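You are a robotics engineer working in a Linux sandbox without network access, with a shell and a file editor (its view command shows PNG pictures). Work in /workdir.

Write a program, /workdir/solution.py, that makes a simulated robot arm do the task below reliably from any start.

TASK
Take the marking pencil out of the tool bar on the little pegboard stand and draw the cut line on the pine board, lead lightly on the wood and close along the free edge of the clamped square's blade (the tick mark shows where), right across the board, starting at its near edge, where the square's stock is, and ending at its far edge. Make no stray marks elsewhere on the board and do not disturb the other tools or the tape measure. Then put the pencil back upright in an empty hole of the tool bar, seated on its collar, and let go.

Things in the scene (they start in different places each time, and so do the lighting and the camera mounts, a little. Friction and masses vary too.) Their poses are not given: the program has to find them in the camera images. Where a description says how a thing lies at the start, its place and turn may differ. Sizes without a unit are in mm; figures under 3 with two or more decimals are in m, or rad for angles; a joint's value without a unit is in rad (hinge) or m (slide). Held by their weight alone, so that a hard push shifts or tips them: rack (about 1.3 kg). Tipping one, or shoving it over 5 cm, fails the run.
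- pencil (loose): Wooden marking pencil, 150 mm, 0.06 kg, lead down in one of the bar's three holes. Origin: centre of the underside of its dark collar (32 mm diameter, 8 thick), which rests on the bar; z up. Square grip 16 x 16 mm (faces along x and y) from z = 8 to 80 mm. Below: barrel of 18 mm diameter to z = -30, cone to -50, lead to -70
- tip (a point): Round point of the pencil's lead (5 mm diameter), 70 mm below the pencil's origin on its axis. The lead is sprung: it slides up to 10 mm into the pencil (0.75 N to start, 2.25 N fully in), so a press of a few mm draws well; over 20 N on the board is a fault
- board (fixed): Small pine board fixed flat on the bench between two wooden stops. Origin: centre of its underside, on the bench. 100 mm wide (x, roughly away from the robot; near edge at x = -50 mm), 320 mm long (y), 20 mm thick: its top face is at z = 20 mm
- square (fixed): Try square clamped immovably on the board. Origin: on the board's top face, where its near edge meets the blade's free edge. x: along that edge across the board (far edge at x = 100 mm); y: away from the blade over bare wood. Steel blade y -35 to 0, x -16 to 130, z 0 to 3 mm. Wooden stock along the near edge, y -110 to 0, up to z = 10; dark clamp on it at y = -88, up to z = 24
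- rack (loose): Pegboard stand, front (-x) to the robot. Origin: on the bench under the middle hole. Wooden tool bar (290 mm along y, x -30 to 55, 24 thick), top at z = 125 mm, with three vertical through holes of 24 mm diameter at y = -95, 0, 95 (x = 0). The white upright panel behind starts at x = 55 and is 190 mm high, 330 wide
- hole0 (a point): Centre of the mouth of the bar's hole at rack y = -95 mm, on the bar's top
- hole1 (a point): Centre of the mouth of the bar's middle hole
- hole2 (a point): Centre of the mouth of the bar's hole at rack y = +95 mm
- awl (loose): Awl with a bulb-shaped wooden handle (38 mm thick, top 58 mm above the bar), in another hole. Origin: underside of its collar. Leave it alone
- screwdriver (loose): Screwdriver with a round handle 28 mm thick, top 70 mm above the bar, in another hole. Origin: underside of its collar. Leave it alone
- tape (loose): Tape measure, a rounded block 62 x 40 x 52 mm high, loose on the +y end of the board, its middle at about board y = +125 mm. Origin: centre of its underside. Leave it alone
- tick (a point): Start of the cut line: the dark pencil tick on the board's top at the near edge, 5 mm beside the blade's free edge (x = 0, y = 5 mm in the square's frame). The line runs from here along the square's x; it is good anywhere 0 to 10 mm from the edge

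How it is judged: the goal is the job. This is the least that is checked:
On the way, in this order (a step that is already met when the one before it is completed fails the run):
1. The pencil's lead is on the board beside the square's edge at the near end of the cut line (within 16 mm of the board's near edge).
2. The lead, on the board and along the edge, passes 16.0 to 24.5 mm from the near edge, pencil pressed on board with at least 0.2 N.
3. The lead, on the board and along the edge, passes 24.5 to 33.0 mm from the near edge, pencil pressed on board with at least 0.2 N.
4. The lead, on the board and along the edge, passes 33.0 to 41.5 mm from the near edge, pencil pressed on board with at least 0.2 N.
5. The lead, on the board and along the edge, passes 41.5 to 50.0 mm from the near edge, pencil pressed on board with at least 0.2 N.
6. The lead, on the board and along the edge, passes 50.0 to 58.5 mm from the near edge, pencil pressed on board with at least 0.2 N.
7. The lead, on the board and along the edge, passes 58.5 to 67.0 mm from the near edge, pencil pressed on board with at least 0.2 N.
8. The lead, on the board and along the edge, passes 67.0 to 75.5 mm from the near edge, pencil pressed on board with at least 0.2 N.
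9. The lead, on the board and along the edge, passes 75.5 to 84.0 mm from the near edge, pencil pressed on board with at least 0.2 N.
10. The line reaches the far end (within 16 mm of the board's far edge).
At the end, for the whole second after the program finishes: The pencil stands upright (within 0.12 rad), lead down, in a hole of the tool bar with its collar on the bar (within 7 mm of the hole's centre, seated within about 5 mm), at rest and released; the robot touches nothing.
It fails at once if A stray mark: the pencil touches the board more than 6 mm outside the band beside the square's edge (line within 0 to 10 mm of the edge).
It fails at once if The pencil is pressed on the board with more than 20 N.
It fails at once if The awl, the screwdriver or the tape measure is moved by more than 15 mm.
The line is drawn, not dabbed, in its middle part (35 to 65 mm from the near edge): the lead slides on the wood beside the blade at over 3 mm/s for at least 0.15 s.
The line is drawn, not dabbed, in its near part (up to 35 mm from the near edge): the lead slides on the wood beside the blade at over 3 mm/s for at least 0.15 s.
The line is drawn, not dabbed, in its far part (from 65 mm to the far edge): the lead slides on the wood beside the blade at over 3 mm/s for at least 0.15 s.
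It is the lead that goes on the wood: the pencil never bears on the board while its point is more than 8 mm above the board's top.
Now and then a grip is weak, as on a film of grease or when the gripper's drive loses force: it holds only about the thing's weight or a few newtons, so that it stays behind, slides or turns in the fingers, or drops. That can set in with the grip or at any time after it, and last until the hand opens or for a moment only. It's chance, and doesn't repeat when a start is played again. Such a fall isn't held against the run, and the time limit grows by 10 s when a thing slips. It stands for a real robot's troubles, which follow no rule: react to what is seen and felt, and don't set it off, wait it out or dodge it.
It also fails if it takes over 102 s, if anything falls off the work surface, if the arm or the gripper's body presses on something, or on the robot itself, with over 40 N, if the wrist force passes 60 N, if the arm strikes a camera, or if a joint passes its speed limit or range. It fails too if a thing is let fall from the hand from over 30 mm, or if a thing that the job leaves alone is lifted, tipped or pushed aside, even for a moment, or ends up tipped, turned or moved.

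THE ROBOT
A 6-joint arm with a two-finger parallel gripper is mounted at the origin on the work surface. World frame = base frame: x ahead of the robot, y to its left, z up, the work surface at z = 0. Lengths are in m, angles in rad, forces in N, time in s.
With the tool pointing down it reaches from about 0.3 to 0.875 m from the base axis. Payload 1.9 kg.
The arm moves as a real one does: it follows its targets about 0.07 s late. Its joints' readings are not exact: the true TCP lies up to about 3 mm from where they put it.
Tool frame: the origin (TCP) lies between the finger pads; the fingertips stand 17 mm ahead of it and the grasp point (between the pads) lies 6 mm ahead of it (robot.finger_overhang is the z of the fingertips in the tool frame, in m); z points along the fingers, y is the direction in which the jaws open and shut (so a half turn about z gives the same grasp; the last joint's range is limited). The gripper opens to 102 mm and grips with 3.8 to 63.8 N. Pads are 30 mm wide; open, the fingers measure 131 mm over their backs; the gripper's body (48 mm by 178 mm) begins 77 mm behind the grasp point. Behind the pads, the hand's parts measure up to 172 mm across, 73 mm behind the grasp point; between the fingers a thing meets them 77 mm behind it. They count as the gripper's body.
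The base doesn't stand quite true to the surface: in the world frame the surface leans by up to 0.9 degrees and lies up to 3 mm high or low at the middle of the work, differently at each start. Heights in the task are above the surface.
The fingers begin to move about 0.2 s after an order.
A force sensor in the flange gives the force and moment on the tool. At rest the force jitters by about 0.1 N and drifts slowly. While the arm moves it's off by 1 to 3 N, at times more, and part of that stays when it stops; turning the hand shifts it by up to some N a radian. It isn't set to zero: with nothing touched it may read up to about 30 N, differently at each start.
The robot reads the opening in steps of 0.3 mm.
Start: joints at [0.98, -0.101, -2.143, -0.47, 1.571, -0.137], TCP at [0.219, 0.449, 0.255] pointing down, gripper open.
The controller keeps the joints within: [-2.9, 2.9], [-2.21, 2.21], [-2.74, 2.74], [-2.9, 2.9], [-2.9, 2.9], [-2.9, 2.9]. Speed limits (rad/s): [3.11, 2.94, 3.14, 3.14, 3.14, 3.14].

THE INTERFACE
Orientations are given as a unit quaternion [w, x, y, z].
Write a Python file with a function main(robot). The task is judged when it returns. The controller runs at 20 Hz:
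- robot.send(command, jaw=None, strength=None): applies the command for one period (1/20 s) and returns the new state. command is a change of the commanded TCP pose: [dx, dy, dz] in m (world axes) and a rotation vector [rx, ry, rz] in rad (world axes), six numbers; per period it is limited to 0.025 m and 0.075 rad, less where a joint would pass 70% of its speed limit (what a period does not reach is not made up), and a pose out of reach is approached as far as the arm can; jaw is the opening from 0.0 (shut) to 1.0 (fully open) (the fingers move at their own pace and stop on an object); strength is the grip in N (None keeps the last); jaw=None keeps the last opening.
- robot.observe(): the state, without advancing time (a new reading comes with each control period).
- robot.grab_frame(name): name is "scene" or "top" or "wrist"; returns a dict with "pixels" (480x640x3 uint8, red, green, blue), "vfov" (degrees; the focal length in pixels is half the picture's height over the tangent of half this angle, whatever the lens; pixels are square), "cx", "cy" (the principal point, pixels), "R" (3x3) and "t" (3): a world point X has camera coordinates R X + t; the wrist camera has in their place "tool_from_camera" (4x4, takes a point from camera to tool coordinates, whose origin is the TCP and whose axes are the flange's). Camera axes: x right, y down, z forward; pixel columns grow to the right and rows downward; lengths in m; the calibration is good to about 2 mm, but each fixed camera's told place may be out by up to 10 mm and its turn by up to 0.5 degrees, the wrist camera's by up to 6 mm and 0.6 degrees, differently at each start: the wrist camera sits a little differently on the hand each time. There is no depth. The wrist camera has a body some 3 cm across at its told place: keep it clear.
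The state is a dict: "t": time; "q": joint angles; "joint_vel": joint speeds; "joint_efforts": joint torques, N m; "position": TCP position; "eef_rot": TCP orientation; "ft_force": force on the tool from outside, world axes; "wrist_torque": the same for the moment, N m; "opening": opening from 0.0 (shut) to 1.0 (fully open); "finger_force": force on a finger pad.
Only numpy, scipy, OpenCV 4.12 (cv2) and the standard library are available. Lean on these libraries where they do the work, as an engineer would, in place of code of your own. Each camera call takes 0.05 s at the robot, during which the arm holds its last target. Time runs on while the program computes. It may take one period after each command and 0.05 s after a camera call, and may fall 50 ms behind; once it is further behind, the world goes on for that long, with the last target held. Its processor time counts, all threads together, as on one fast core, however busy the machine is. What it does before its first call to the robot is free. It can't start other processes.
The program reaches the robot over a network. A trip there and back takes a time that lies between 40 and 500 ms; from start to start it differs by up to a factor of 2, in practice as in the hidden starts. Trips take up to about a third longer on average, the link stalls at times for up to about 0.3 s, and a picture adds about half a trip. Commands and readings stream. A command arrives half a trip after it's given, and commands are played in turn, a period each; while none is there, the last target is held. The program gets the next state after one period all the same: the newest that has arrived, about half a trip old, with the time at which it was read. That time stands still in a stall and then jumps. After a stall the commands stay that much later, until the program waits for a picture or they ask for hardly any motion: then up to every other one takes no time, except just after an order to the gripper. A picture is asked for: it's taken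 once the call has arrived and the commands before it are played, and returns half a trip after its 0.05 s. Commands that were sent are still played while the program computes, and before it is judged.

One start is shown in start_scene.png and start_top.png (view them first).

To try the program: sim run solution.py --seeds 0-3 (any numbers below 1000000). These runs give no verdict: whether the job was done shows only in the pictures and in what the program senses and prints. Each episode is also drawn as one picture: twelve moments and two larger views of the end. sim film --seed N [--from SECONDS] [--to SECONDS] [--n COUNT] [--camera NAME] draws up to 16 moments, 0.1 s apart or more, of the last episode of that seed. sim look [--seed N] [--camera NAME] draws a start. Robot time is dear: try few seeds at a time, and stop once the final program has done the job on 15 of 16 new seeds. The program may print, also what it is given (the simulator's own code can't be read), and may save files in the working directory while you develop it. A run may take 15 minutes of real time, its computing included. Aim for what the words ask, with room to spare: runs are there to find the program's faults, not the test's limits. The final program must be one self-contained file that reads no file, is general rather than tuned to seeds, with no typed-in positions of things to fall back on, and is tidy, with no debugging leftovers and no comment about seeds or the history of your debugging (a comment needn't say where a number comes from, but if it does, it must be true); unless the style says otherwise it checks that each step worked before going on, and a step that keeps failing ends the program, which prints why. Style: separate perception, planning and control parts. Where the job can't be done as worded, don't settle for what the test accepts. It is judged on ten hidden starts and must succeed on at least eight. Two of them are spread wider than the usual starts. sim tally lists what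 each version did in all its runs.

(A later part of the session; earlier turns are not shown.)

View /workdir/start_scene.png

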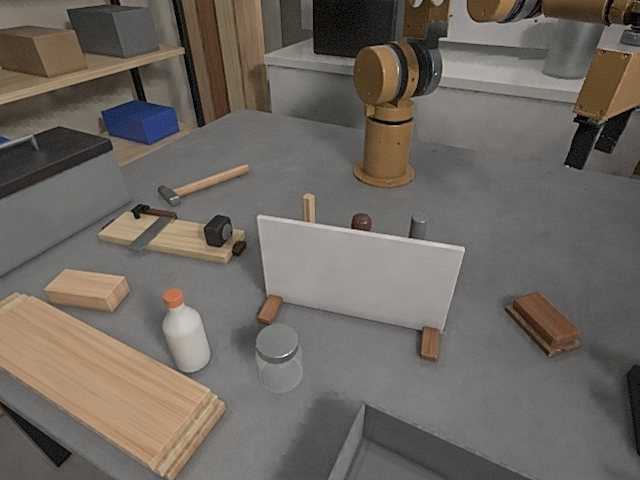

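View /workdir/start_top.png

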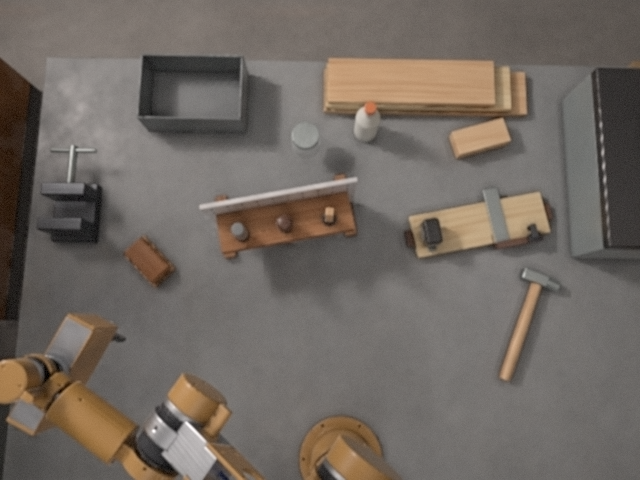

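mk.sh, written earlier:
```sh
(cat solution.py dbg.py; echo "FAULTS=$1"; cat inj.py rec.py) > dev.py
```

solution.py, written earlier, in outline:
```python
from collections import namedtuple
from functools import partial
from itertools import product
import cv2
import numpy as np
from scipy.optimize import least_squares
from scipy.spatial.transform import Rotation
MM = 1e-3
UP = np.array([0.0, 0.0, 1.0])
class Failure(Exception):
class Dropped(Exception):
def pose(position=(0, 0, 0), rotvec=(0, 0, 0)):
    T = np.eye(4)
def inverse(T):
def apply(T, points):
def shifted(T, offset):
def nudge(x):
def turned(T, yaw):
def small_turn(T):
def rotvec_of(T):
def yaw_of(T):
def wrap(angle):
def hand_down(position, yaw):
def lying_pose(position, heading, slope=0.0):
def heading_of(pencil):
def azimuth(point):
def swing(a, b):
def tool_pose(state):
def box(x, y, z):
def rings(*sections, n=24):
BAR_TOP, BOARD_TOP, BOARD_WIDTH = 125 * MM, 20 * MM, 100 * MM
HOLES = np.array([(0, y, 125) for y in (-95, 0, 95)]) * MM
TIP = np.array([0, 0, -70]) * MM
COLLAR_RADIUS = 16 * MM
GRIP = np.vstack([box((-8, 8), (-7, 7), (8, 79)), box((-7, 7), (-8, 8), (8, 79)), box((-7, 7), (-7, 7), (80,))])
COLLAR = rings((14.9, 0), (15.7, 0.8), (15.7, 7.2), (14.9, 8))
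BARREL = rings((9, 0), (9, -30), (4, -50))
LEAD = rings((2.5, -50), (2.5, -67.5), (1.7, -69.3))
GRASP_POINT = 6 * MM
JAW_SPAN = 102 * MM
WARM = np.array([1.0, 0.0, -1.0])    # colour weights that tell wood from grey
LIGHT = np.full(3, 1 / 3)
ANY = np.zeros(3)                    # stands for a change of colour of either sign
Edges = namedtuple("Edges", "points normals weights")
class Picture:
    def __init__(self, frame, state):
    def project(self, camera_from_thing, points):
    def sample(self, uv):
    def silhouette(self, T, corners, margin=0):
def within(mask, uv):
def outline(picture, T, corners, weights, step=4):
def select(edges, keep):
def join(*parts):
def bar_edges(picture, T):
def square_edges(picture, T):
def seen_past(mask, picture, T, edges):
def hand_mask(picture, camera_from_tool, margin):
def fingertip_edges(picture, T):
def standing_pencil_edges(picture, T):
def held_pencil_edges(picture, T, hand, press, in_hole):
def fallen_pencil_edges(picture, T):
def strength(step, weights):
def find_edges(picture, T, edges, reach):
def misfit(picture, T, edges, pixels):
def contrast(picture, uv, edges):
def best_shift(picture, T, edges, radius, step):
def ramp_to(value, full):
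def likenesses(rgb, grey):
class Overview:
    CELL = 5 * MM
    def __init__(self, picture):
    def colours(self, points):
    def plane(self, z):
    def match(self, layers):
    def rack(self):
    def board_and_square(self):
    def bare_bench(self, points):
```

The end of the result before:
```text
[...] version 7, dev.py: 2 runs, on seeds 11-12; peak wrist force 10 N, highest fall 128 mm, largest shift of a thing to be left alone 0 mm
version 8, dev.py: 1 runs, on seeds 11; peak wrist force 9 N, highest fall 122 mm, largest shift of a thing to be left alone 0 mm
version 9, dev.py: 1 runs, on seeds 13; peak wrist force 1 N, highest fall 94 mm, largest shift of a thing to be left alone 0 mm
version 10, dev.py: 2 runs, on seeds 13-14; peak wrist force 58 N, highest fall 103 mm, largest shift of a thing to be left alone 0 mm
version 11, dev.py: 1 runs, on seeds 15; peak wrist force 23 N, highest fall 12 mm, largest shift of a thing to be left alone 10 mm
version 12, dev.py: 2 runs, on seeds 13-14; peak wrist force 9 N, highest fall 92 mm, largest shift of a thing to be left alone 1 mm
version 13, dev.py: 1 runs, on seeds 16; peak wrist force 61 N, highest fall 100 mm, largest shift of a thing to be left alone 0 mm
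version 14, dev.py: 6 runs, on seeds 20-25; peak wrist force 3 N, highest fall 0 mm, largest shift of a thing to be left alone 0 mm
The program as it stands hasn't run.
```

```bash
cd /workdir && sh mk.sh "[('carry_to_board',1,30,'drop')]" && sim run dev.py --seeds 16 | grep -v -e seen -e 'check_grip.*40)' -e picture | cut -c1-170 | tail -70
```

```text
seed 16: ran (87.7 s, 2.96 s of it while the program computed)
  peaks (forces smoothed over 0.04 s; joint_speed as a share of its limit): {'wrist_N': 6.26, 'joint_speed': 0.63}
  printed:
      2.7 identify 0.76 
      5.6 identify 1.0 
      9.5 find_standing_pencil (True, 0, array([0. , 0.6, 0.1]), array([1.6, 1.7, 2.6, 3.2, 2.9, 6.7]), [1.0, 0.84]) 
      9.5 survey_scene  
    The gripper has lost force.
     14.2 check_grip (array([ -1.3,   0.4, 116.6]), 15) 0.75
     17.5 take_hold (True, array([-0. , -0. ,  1.7])) 
     19.2 take_pencil  
       INJECT 20.7417 0.2941176470588235
       INJECT 21.1417 0.0
    The pencil has dropped from the hand.
     28.5 find_fallen_pencil (True, array([ 431.4, -213.9,   19. ]), array([-22.5, -96.8, -11.4]), np.float64(2.9)) 
     37.0 take_hold (True, array([ 55.1, -12.5,  77.2])) 
     37.0 pick_fallen (True, array([ 433.3, -213.7,   19. ]), array([-22. , -96.9, -11.3]), np.float64(2.9)) 
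     48.2 put_back  
     51.1 find_standing_pencil (True, 0, array([ 1.1, -2.2, -0.1]), array([1.6, 1.7, 2.5, 2.8, 3.6, 7. ]), [1.0, 0.87]) 
     51.1 recover_pencil  
     55.8 take_hold (True, array([-0. ,  0. , -3.4])) 
     57.4 take_pencil  
          contact -1.3 step 1.39 other 0.38
          contact -3.5 step 0.73 other 0.64
     84.6 put_back  
     86.2 find_standing_pencil (True, 0, array([1.4, 1.1, 0.1]), array([1.6, 1.7, 2.6, 3.7, 2.1, 5.9]), [1.0, 0.84]) 
    Done: the line is drawn and the pencil is back in its hole.
    saved data/r_16267058847.pkl
1 run
```

```bash
cd /workdir && sh mk.sh "[('carry_to_board',1,48,'slide'),('carry_to_rack',1,25,'drop')]" && sim run dev.py --seeds 17 | grep -v -e seen -e 'check_grip.*40)' -e picture | cut -c1-170 | tail -70; sim tally | tail -3
```

```text
seed 17: ran (50.03 s, 2.99 s of it while the program computed)
  peaks (forces smoothed over 0.04 s; joint_speed as a share of its limit): {'wrist_N': 10.3, 'joint_speed': 0.25}
  printed:
      2.8 identify 0.79 
      5.5 identify 1.0 
      9.5 find_standing_pencil (True, 2, array([ 0.2, -0.5,  0.1]), array([-1.4, -2.3, -3.2,  0.6,  0.3,  2.1]), [1.0, 0.88]) 
      9.5 survey_scene  
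     13.7 take_hold (True, array([ -0. ,   0. , -15.2])) 
     15.3 take_pencil  
       INJECT 17.825 0.1715686274509804
       INJECT 17.875 0.0
    The pencil has slipped: its point moved 42 mm.
    Taking a new grip with the pencil standing on the line.
    The pencil has slipped: its point moved 16 mm.
     22.3 regrip  
    Going on with the line from 2 mm.
          contact None step 5.16 other 0.00
          contact None step 5.16 other 0.00
    The board was not felt where it should be.
    Going on with the line from 2 mm.
          contact None step 5.07 other 0.00
          contact None step 5.07 other 0.00
    The board was not felt where it should be.
    Going on with the line from 2 mm.
          contact None step 5.44 other 0.00
          contact None step 5.44 other 0.00
    The board was not felt where it should be.
    Going on with the line from 2 mm.
          contact None step 6.73 other 0.00
          contact None step 6.46 other 0.00
    The board was not felt where it should be.
    Going on with the line from 2 mm.
          contact None step 5.05 other 0.00
          contact None step 5.09 other 0.00
    The board was not felt where it should be.
    Going on with the line from 2 mm.
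    Stopped: the line cannot be drawn.
    saved data/r_16336813601.pkl
1 run
version 15, dev.py: 1 runs, on seeds 16; peak wrist force 6 N, highest fall 80 mm, largest shift of a thing to be left alone 0 mm
version 16, dev.py: 1 runs, on seeds 17; peak wrist force 10 N, highest fall 19 mm, largest shift of a thing to be left alone 0 mm
The program as it stands hasn't run.
```

```bash
cd /workdir && cat dbg.py show.py rec.py; sim film --seed 17 --from 17.5 --to 27 --n 16 --camera scene
```

```text

# ---- development tracing
np.set_printoptions(suppress=True,linewidth=170,precision=1)
_J=[]; _AG=[0]
_fe=fit_edges
def fit_edges(*a):
    r=_fe(*a); _AG.append(round(float(r[2]),2)); return r
def _wrapm(cls,name,after=None):
    f=getattr(cls,name)
    def g(self,*a,**k):
        if cls is Job and not _J: _J.append(self)
        n=len(_AG); r=f(self,*a,**k)
        print('%5.1f %s'%(_J[0].arm.state['t'],name),after(self,r,a) if after else '',max(_AG[n:]) if name=='check_grip' else '')
        return r
    setattr(cls,name,g)
for _n in ('survey_scene','take_pencil','put_back','regrip','recover_pencil'): _wrapm(Job,_n)
for _n in ('find_standing_pencil',): _wrapm(Job,_n,lambda s,r,a:(bool(r),int(s.hole_index),(inverse(s.hole)@s.survey['pencil'])[:3,3]*1e3,s.survey.correction['mount']*1e3,_AG[-2:]))
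_wrapm(Job,'check_grip',lambda s,r,a:(apply(s.held,TIP)*1e3,round(s.arm.state['finger_force'])))
for _n in ('find_fallen_pencil','pick_fallen','relay_pencil'): _wrapm(Job,_n,lambda s,r,a:(r,s.survey['fallen'][:3,3]*1e3,s.survey['fallen'][:3,2]*100,round(s.space.ground(s.survey['fallen'][:3,3])[2]*1e3,1)))
_wrapm(Job,'identify',lambda s,r,a:_AG[-1])
_wrapm(Job,'take_hold',lambda s,r,a:(r,np.degrees(coordinates(a[0])[3:])))
_ch=contact_height
def contact_height(sm,e):
    r=_ch(sm,e); h,f=np.array(sorted(set(sm))).T; st=np.correlate(f,np.repeat([.25,-.25],4))
    print('      contact',None if r is None else round(r*1e3,1),'step %.2f'%st.max(),'other %.2f'%max([v for i,v in enumerate(st) if abs(i-st.argmax())>4]+[0])); return r
_sp=seen_on_plane
def seen_on_plane(*a):
    r=_sp(*a); print('      seen',r[:2]*1e3); return r
import pickle,sys,cv2,numpy as np
fr,log=pickle.load(open(sys.argv[1],'rb'))
idx=eval(sys.argv[2]) if len(sys.argv)>2 else range(len(fr))
im=[]
for i in idx:
    a=fr[i][1]['pixels'][...,::-1].copy()
    if len(sys.argv)>3: a=cv2.resize(a[170:370,260:470],None,fx=3,fy=3,interpolation=cv2.INTER_CUBIC)
    cv2.putText(a,'%d t=%.1f'%(i,fr[i][2]['t']),(5,20),0,0.7,(0,255,255),2); im.append(a)
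n=3 if len(im)<10 else 4
while len(im)%n: im.append(0*im[0])
cv2.imwrite('m1.png',np.vstack([np.hstack(im[i:i+n]) for i in range(0,len(im),n)])); print(len(fr))

# ---- development recorder
import pickle as _pk, time as _tm
class _Rec:
    def __init__(s,r): s.r=r; s.frames=[]; s.log=[]; s.finger_overhang=r.finger_overhang
    def observe(s): return s.r.observe()
    def send(s,c,**k):
        st=s.r.send(c,**k); s.log.append((np.array(c),k,st)); return st
    def grab_frame(s,n):
        f=s.r.grab_frame(n); s.frames.append((n,f,s.r.observe())); return f
_main=main
def main(robot):
    r=_Rec(robot)
    try: _main(r)
    finally:
        fn='data/r_%d.pkl'%(_tm.time_ns()//1000%10**11); _pk.dump((r.frames,r.log),open(fn,'wb')); print('saved',fn)
picture: /workdir/pics/part_4_17.png
```

View /workdir/pics/part_4_17.png

```bash
cd /workdir && python3 show.py data/r_16336813601.pkl "[7,8,9,10,11,12,13,14,15]" z; python3 - <<'E'
import pickle,numpy as np
np.set_printoptions(suppress=True,precision=1,linewidth=150)
fr,log=pickle.load(open('/workdir/data/r_16336813601.pkl','rb'))
for c,k,s in log:
    if 17.6<s['t']<28 and (k or int(s['t']*20)%3==0): print(round(s['t'],2),k,np.array(s['position'])*1e3,np.array(s['ft_force']),round(s['opening']*102,1),round(s['finger_force']))
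E
```

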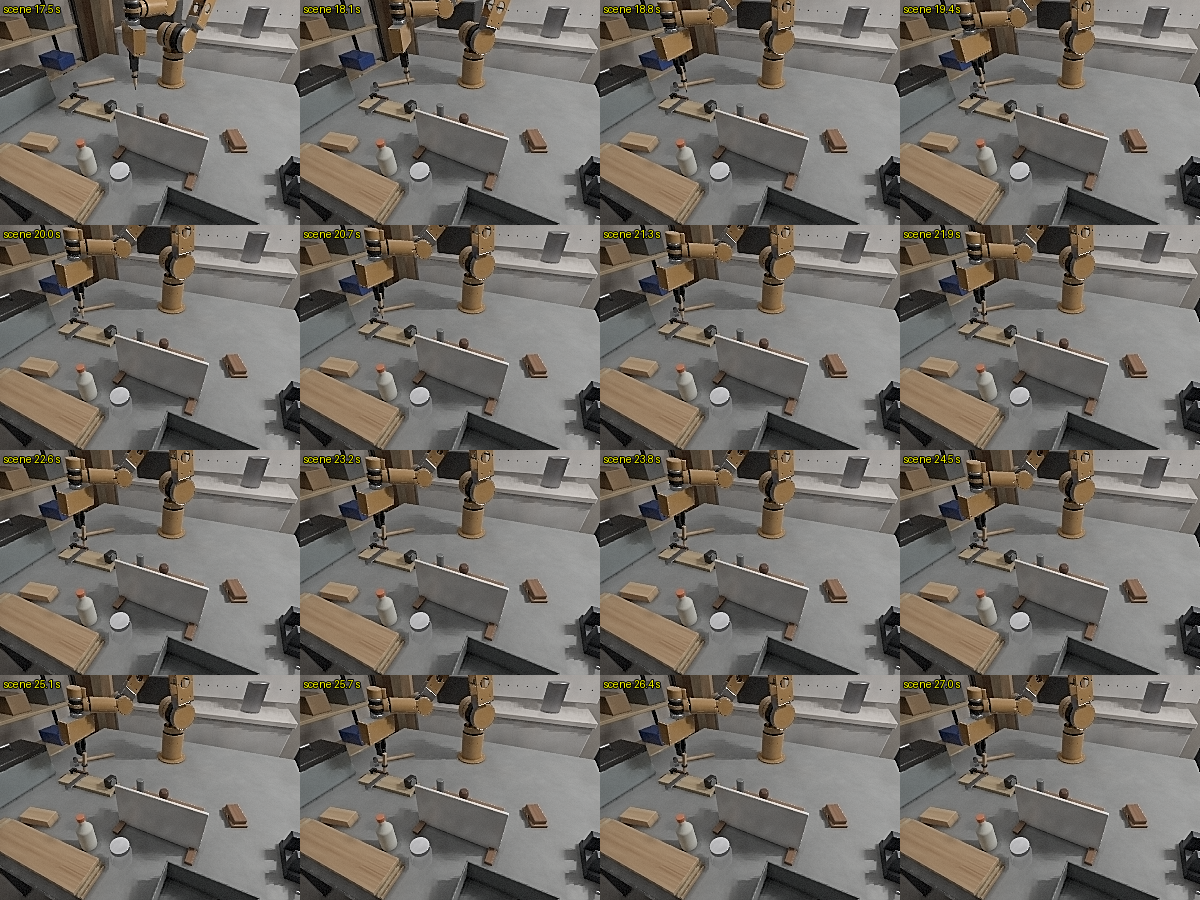

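```text
23
17.73 {} [ 355.  -127.4  234.1] [14.7 -1.6 -5.2] 15.8 40
17.88 {'jaw': 0.1715686274509804} [ 352.1 -169.6  229.9] [13.8 -1.3 -3.9] 15.8 40
17.93 {'jaw': 0.0} [ 352.4 -183.7  228.8] [14.2 -1.5 -5. ] 15.8 40
18.02 {} [ 354.5 -211.9  226.7] [15.8 -2.9 -4.2] 15.8 40
18.18 {} [ 360.2 -254.2  224.1] [15.1 -2.8 -3.7] 16.6 0
18.32 {} [ 368.  -293.9  220.7] [13.8 -2.9 -4.1] 15.8 40
18.48 {} [ 381.  -323.6  214.2] [13.2 -3.9 -4.5] 15.8 40
18.62 {} [ 397.6 -339.6  204.3] [14.  -3.6 -3.9] 15.8 40
18.77 {} [ 413.4 -343.4  194.9] [13.3 -3.6 -4.2] 15.8 40
18.93 {} [ 423.7 -342.   189.6] [13.7 -3.2 -4.6] 15.8 40
19.07 {} [ 426.8 -342.   189. ] [13.4 -3.4 -4.9] 15.8 40
19.53 {} [ 427.  -342.3  188.8] [13.2 -3.3 -4.9] 15.8 40
19.68 {} [ 427.4 -344.   189.9] [13.8 -3.7 -4.4] 15.8 40
19.83 {} [ 427.3 -343.9  189.2] [12.9 -3.2 -5.8] 15.8 40
19.98 {} [ 427.9 -343.1  189.5] [13.5 -3.6 -5. ] 15.8 40
20.13 {} [ 428.1 -342.4  188.9] [12.5 -3.6 -4.4] 15.8 40
20.57 {} [ 428.2 -342.7  189.2] [12.7 -3.9 -4.2] 15.8 40
20.73 {} [ 428.9 -342.6  189.6] [12.7 -3.4 -4.7] 15.8 40
20.88 {} [ 429.8 -342.   188.9] [13.  -3.2 -4.2] 15.8 40
21.02 {} [ 430.  -342.3  186.6] [13.6 -2.9 -3.6] 15.8 40
21.18 {} [ 429.6 -342.2  181.3] [14.6 -4.6 -4.2] 15.8 40
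21.32 {} [ 429.5 -342.2  176.9] [13.9 -4.  -4. ] 15.8 40
21.48 {} [ 429.5 -342.2  175.1] [14.6 -4.  -4.2] 15.8 40
21.52 {'jaw': 0.2156862745098039, 'strength': 40.0} [ 429.5 -342.2  175.2] [14.4 -3.9 -3.9] 15.8 40
21.62 {'jaw': 0.0, 'strength': 40.0} [ 429.5 -342.2  175.2] [14.5 -4.1 -4.3] 15.8 40
21.77 {} [ 429.6 -342.2  175.3] [14.4 -3.9 -3.2] 16.9 0
21.93 {} [ 429.7 -342.3  175.6] [14.6 -4.  -4.3] 15.0 40
22.07 {} [ 429.7 -342.3  175.6] [14.3 -4.  -4.2] 14.7 40
22.54 {} [ 429.7 -342.2  175.6] [14.1 -4.1 -4.4] 14.7 40
23.12 {} [ 429.7 -342.3  175.6] [14.4 -3.8 -4.2] 14.7 40
23.27 {} [ 428.  -343.6  175.8] [14.3 -3.4 -4.2] 14.7 40
23.43 {} [ 427.2 -342.2  174.3] [15.5 -2.9 -3.8] 14.7 40
24.02 {} [ 426.9 -342.   173.8] [15.6 -3.4 -3.4] 14.7 40
24.18 {} [ 426.8 -342.2  172.6] [15.5 -3.7 -3.2] 14.7 40
24.32 {} [ 426.5 -342.1  168.3] [15.5 -3.8 -2.3] 14.7 40
24.48 {} [ 426.2 -342.   166. ] [16.2 -4.1 -2.8] 14.7 40
24.62 {} [ 426.2 -342.1  166. ] [16.2 -3.7 -2.2] 14.7 40
24.77 {} [ 426.4 -342.3  166.3] [16.4 -3.  -2. ] 14.7 40
24.93 {} [ 426.3 -342.2  165.6] [16.4 -3.  -1.9] 14.7 40
25.07 {} [ 426.3 -342.2  164.5] [16.2 -2.8 -1.8] 14.7 40
25.23 {} [ 426.2 -342.2  163.7] [16.5 -2.7 -1.6] 14.7 40
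25.38 {} [ 426.2 -342.1  162.9] [16.1 -3.3 -1.5] 14.7 40
25.52 {} [ 426.2 -342.1  162.1] [16.7 -3.  -1.8] 14.7 40
25.68 {} [ 426.2 -342.1  161.4] [16.2 -3.  -1.7] 14.7 40
25.82 {} [ 426.2 -342.1  160.6] [16.1 -3.5 -1.8] 14.7 40
25.98 {} [ 426.5 -342.4  160.3] [15.6 -2.8  1.5] 14.7 40
26.12 {} [ 426.8 -342.6  160.2] [15.6 -2.1  4.4] 14.7 40
26.27 {} [ 426.9 -342.9  160.1] [15.7 -1.9  4.9] 14.7 40
26.43 {} [ 426.8 -342.9  160.5] [15.9 -3.  -0.6] 14.7 40
26.57 {} [ 426.7 -342.8  160.3] [16.2 -2.5  1.2] 14.7 40
26.73 {} [ 426.9 -343.   160.2] [15.8 -1.9  4.5] 14.7 40
26.88 {} [ 427.1 -343.3  160. ] [15.9 -1.3  6.9] 14.7 40
27.02 {} [ 427.2 -343.3  160. ] [16.1 -1.5  6.5] 14.7 40
27.18 {} [ 426.4 -342.6  160.2] [17.1 -3.1 -1. ] 14.7 40
27.32 {} [ 425.7 -342.   163.9] [15.9 -3.4 -3.3] 14.7 40
27.48 {} [ 426.3 -342.5  169.9] [15.8 -3.5 -3.4] 14.7 40
27.62 {} [ 426.3 -342.5  171.1] [15.7 -3.5 -4.6] 14.7 40
```

View /workdir/m1.png

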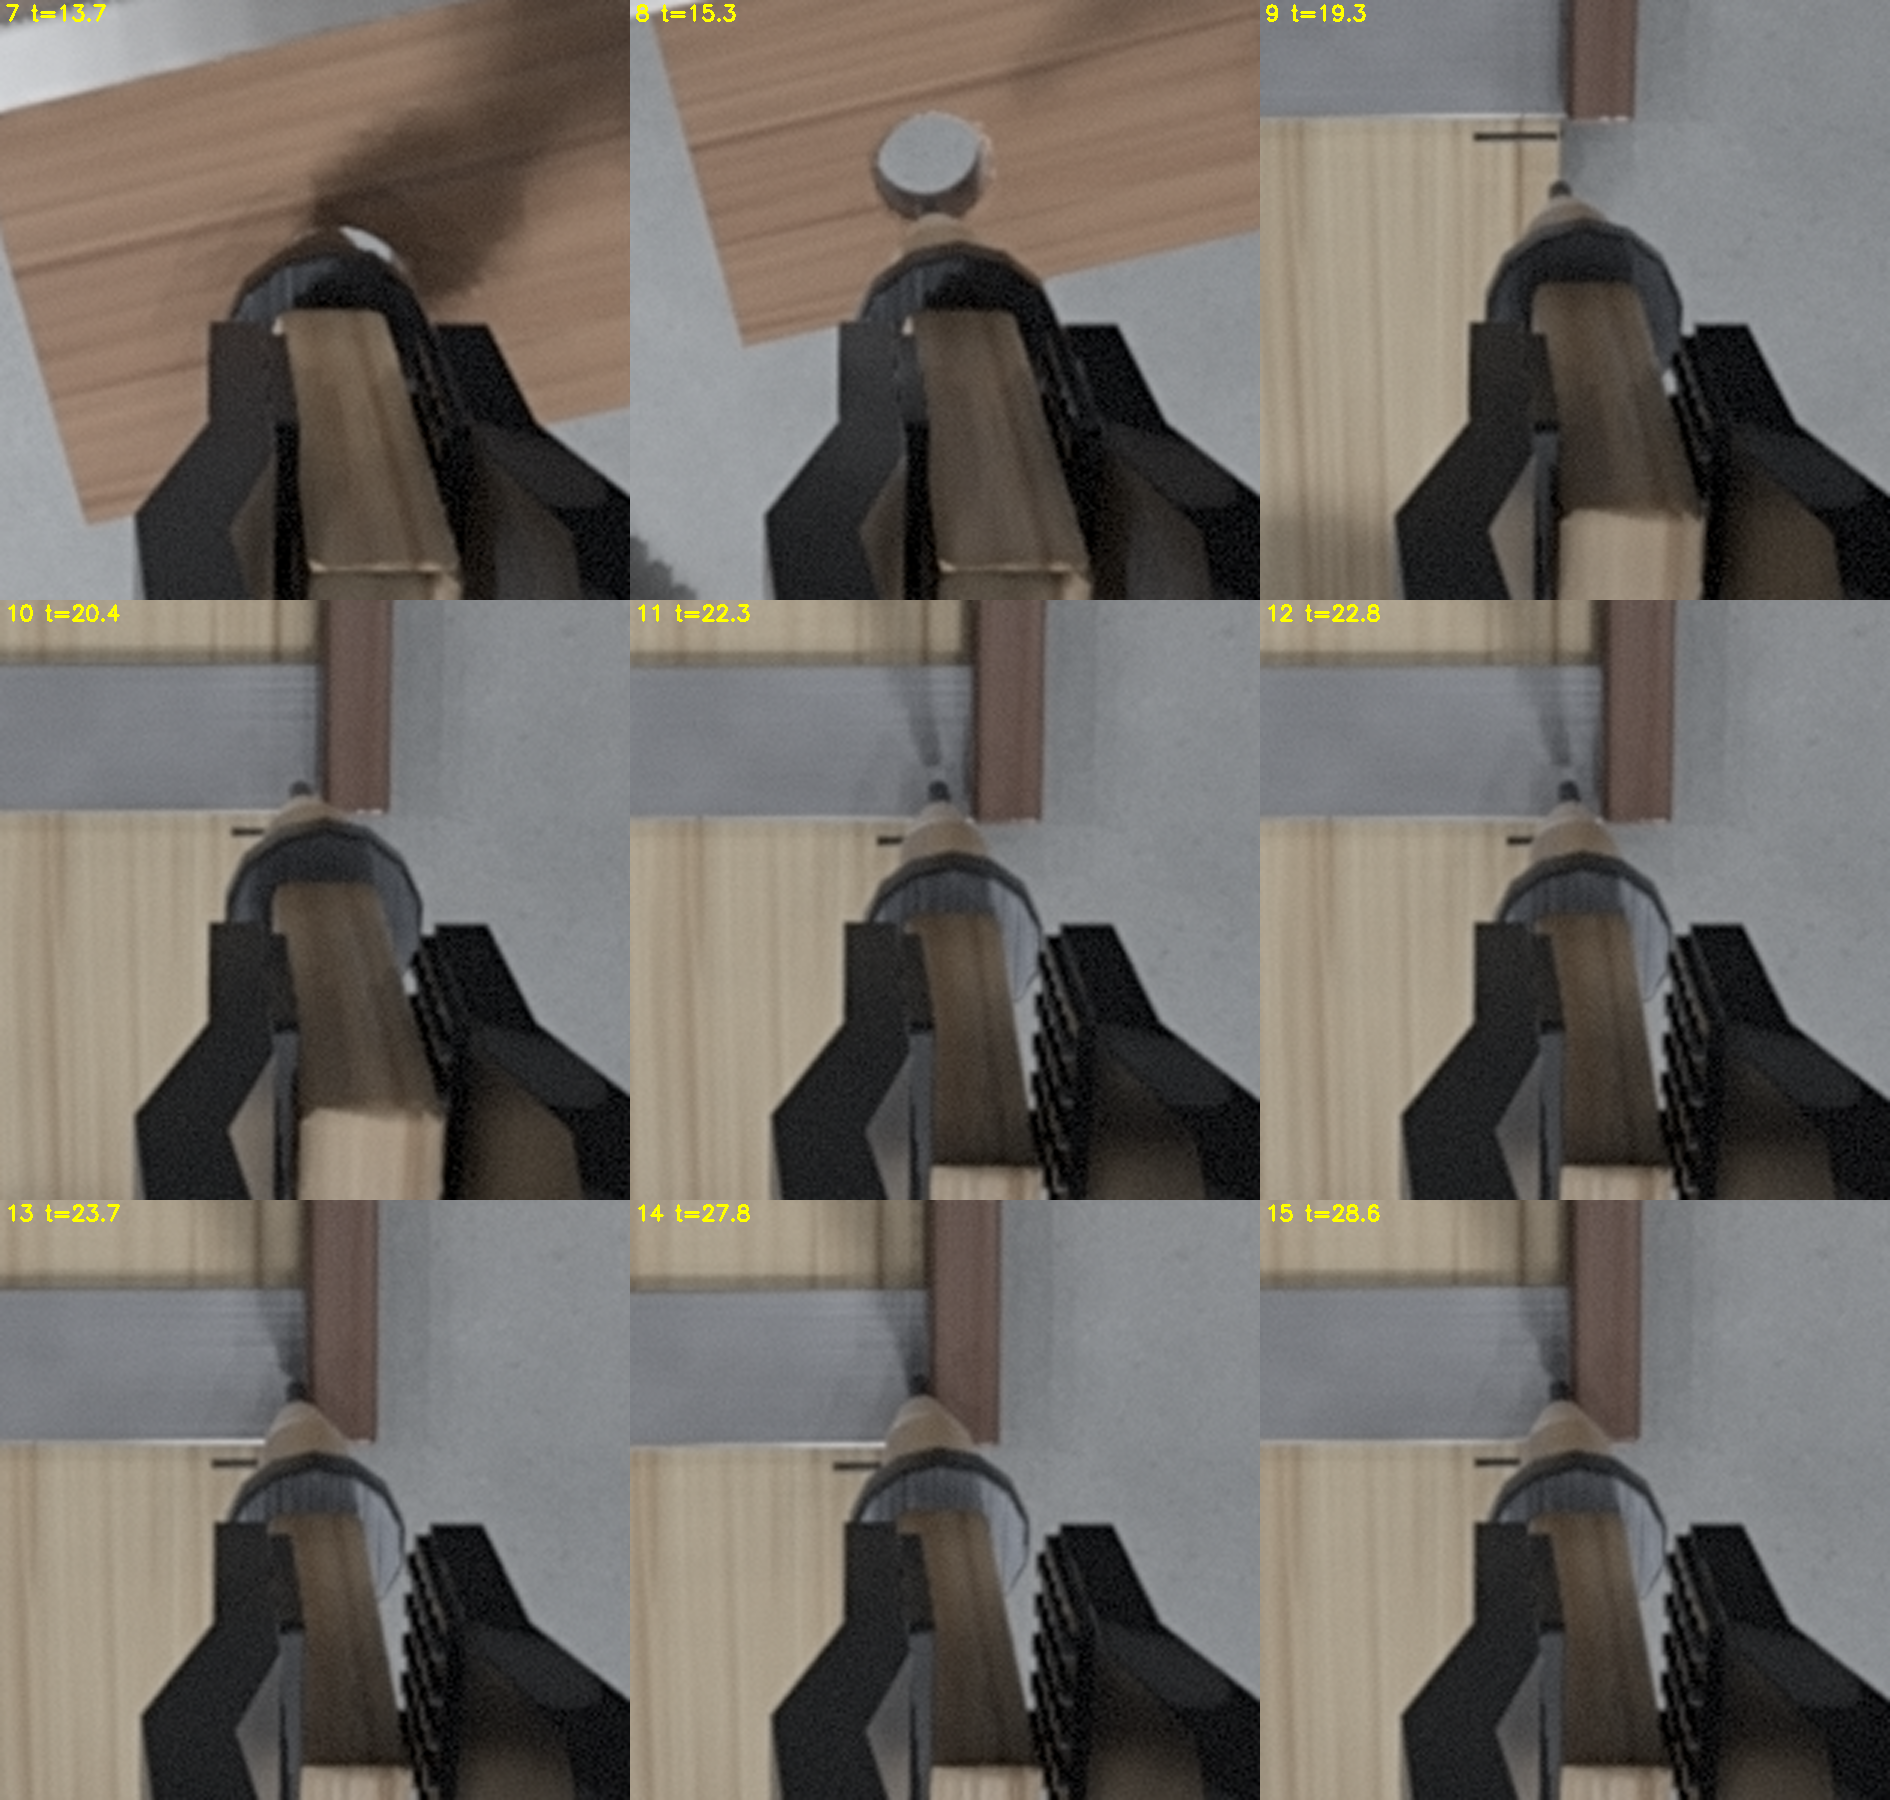

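```bash
cd /workdir && ls *.py data | head -80; cat > th.py <<'E'
import pickle,sys,cv2,numpy as np
from solution import *
np.set_printoptions(suppress=True,precision=1,linewidth=170)
fr,log=pickle.load(open('data/r_16336813601.pkl','rb'))
mount=nudge(np.array([-1.4,-2.3,-3.2,0.6,0.3,2.1])*1e-3)
held0=pose((0,0,0.046),(np.pi,0,0))
def show(p,T,hand):
    im=cv2.resize(p.rgb[150:400,250:480,::-1].astype(np.uint8),None,fx=3,fy=3,interpolation=cv2.INTER_CUBIC)
    e=held_pencil_edges(p,T,hand,0,False)
    for u in p.project(T,e.points): cv2.circle(im,tuple(int(v) for v in (u-[250,150]+0.5)*3),1,(0,255,0),-1)
    return im
ims=[];g=held0
for i in (8,9,10,11,12,13):
    p=Picture(fr[i][1],fr[i][2]); C=inverse(mount@p.told_mount); hand=hand_mask(p,C,2)
    h=track_held(p,C,g,0,False)
    print(i,apply(h,TIP)*1e3,np.degrees(np.arcsin(h[:2,2])),h[:3,3]*1e3)
    ims.append(show(p,C@h,hand))
    if i in(9,11): g=h
    if i==9:
        for sl in range(0,50,4):
            row=[]
            for tu in range(-12,13,2):
                st=slipped(held0,np.array([0,0,0,0,np.radians(tu)]))@pose(-sl*MM*UP)
                x,_,a=fit_edges(p,lambda p,T:held_pencil_edges(p,T,hand,0,False),lambda x:C@slipped(st,x),(0.001,0.001,0.002,0.012,0.02),(4,3,2))
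                row.append(round(a*100))
            print(sl,row)
cv2.imwrite('m1.png',np.vstack([np.hstack(ims[:3]),np.hstack(ims[3:])]))
E
python3 th.py
```

```text
coarse.py
dbg.py
dev.py
head.py
inj.py
kin.py
p0.py
probe.py
probe2.py
probe3.py
probe3_tail.py
rec.py
replay.py
show.py
solution.py
t1.py
t10.py
t11.py
t12.py
t13.py
t14.py
t15.py
t2.py
t3.py
t4.py
t5.py
t6.py
t7.py
t8.py
t9.py

data:
S_13400416883.pkl
g_1799213114828095384.pkl
g_1799213115212797949.pkl
probe_1799212954686238072.pkl
probe_1799212954847105477.pkl
r_13400418148.pkl
r_14160532130.pkl
r_14175409403.pkl
r_14195488328.pkl
r_14381351009.pkl
r_14635883301.pkl
r_14659309283.pkl
r_14924765033.pkl
r_14944766911.pkl
r_15196652774.pkl
r_15251982056.pkl
r_15329507452.pkl
r_15399828508.pkl
r_15489335370.pkl
r_15652108372.pkl
r_15666660670.pkl
r_15721399051.pkl
r_15917809756.pkl
r_15919439469.pkl
r_15927653442.pkl
r_15944699814.pkl
r_15956467101.pkl
r_15957893237.pkl
r_16267058847.pkl
r_16336813601.pkl
8 [  0.5  -1.7 116. ] [0.1 0.2] [ 0.6 -1.5 46. ]
9 [-19.4   2.1 153.1] [ 7.5 -0.8] [-10.3   1.1  83.7]
0 [10, 15, 16, 9, 13, 15, 16, 27, 20, 19, 25, 22, 19]
4 [14, 18, 22, 22, 26, 15, 27, 25, 26, 23, 23, 19, 20]
8 [9, 21, 18, 26, 24, 21, 47, 23, 25, 19, 15, 15, 14]
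12 [8, 10, 22, 29, 25, 51, 61, 46, 20, 18, 12, 15, 13]
16 [12, 8, 21, 32, 57, 69, 53, 32, 32, 23, 19, 18, 19]
20 [13, 17, 23, 41, 56, 60, 33, 20, 15, 23, 23, 21, 18]
24 [17, 17, 24, 40, 45, 35, 21, 16, 17, 12, 12, 15, 16]
28 [15, 16, 40, 42, 43, 34, 16, 13, 13, 15, 15, 18, 17]
32 [15, 20, 42, 46, 27, 34, 19, 15, 18, 13, 18, 20, 13]
36 [22, 23, 45, 29, 33, 28, 21, 18, 21, 18, 20, 19, 17]
40 [23, 21, 47, 39, 36, 27, 17, 19, 16, 20, 19, 20, 17]
44 [23, 42, 43, 37, 30, 16, 17, 17, 20, 17, 17, 15, 18]
48 [15, 32, 35, 25, 23, 12, 15, 21, 17, 15, 19, 13, 12]
10 [-19.6   2.5 153.1] [ 7.6 -1. ] [-10.4   1.3  83.7]
11 [-21.5  -1.4 137.4] [ 9.2 -0.1] [-10.3  -1.5  68.3]
12 [-21.8  -2.1 137.1] [9.4 0.3] [-10.4  -1.8  68.1]
13 [-21.4  -3.8 136.9] [9.3 0.7] [-10.1  -2.9  67.9]
```

View /workdir/m1.png

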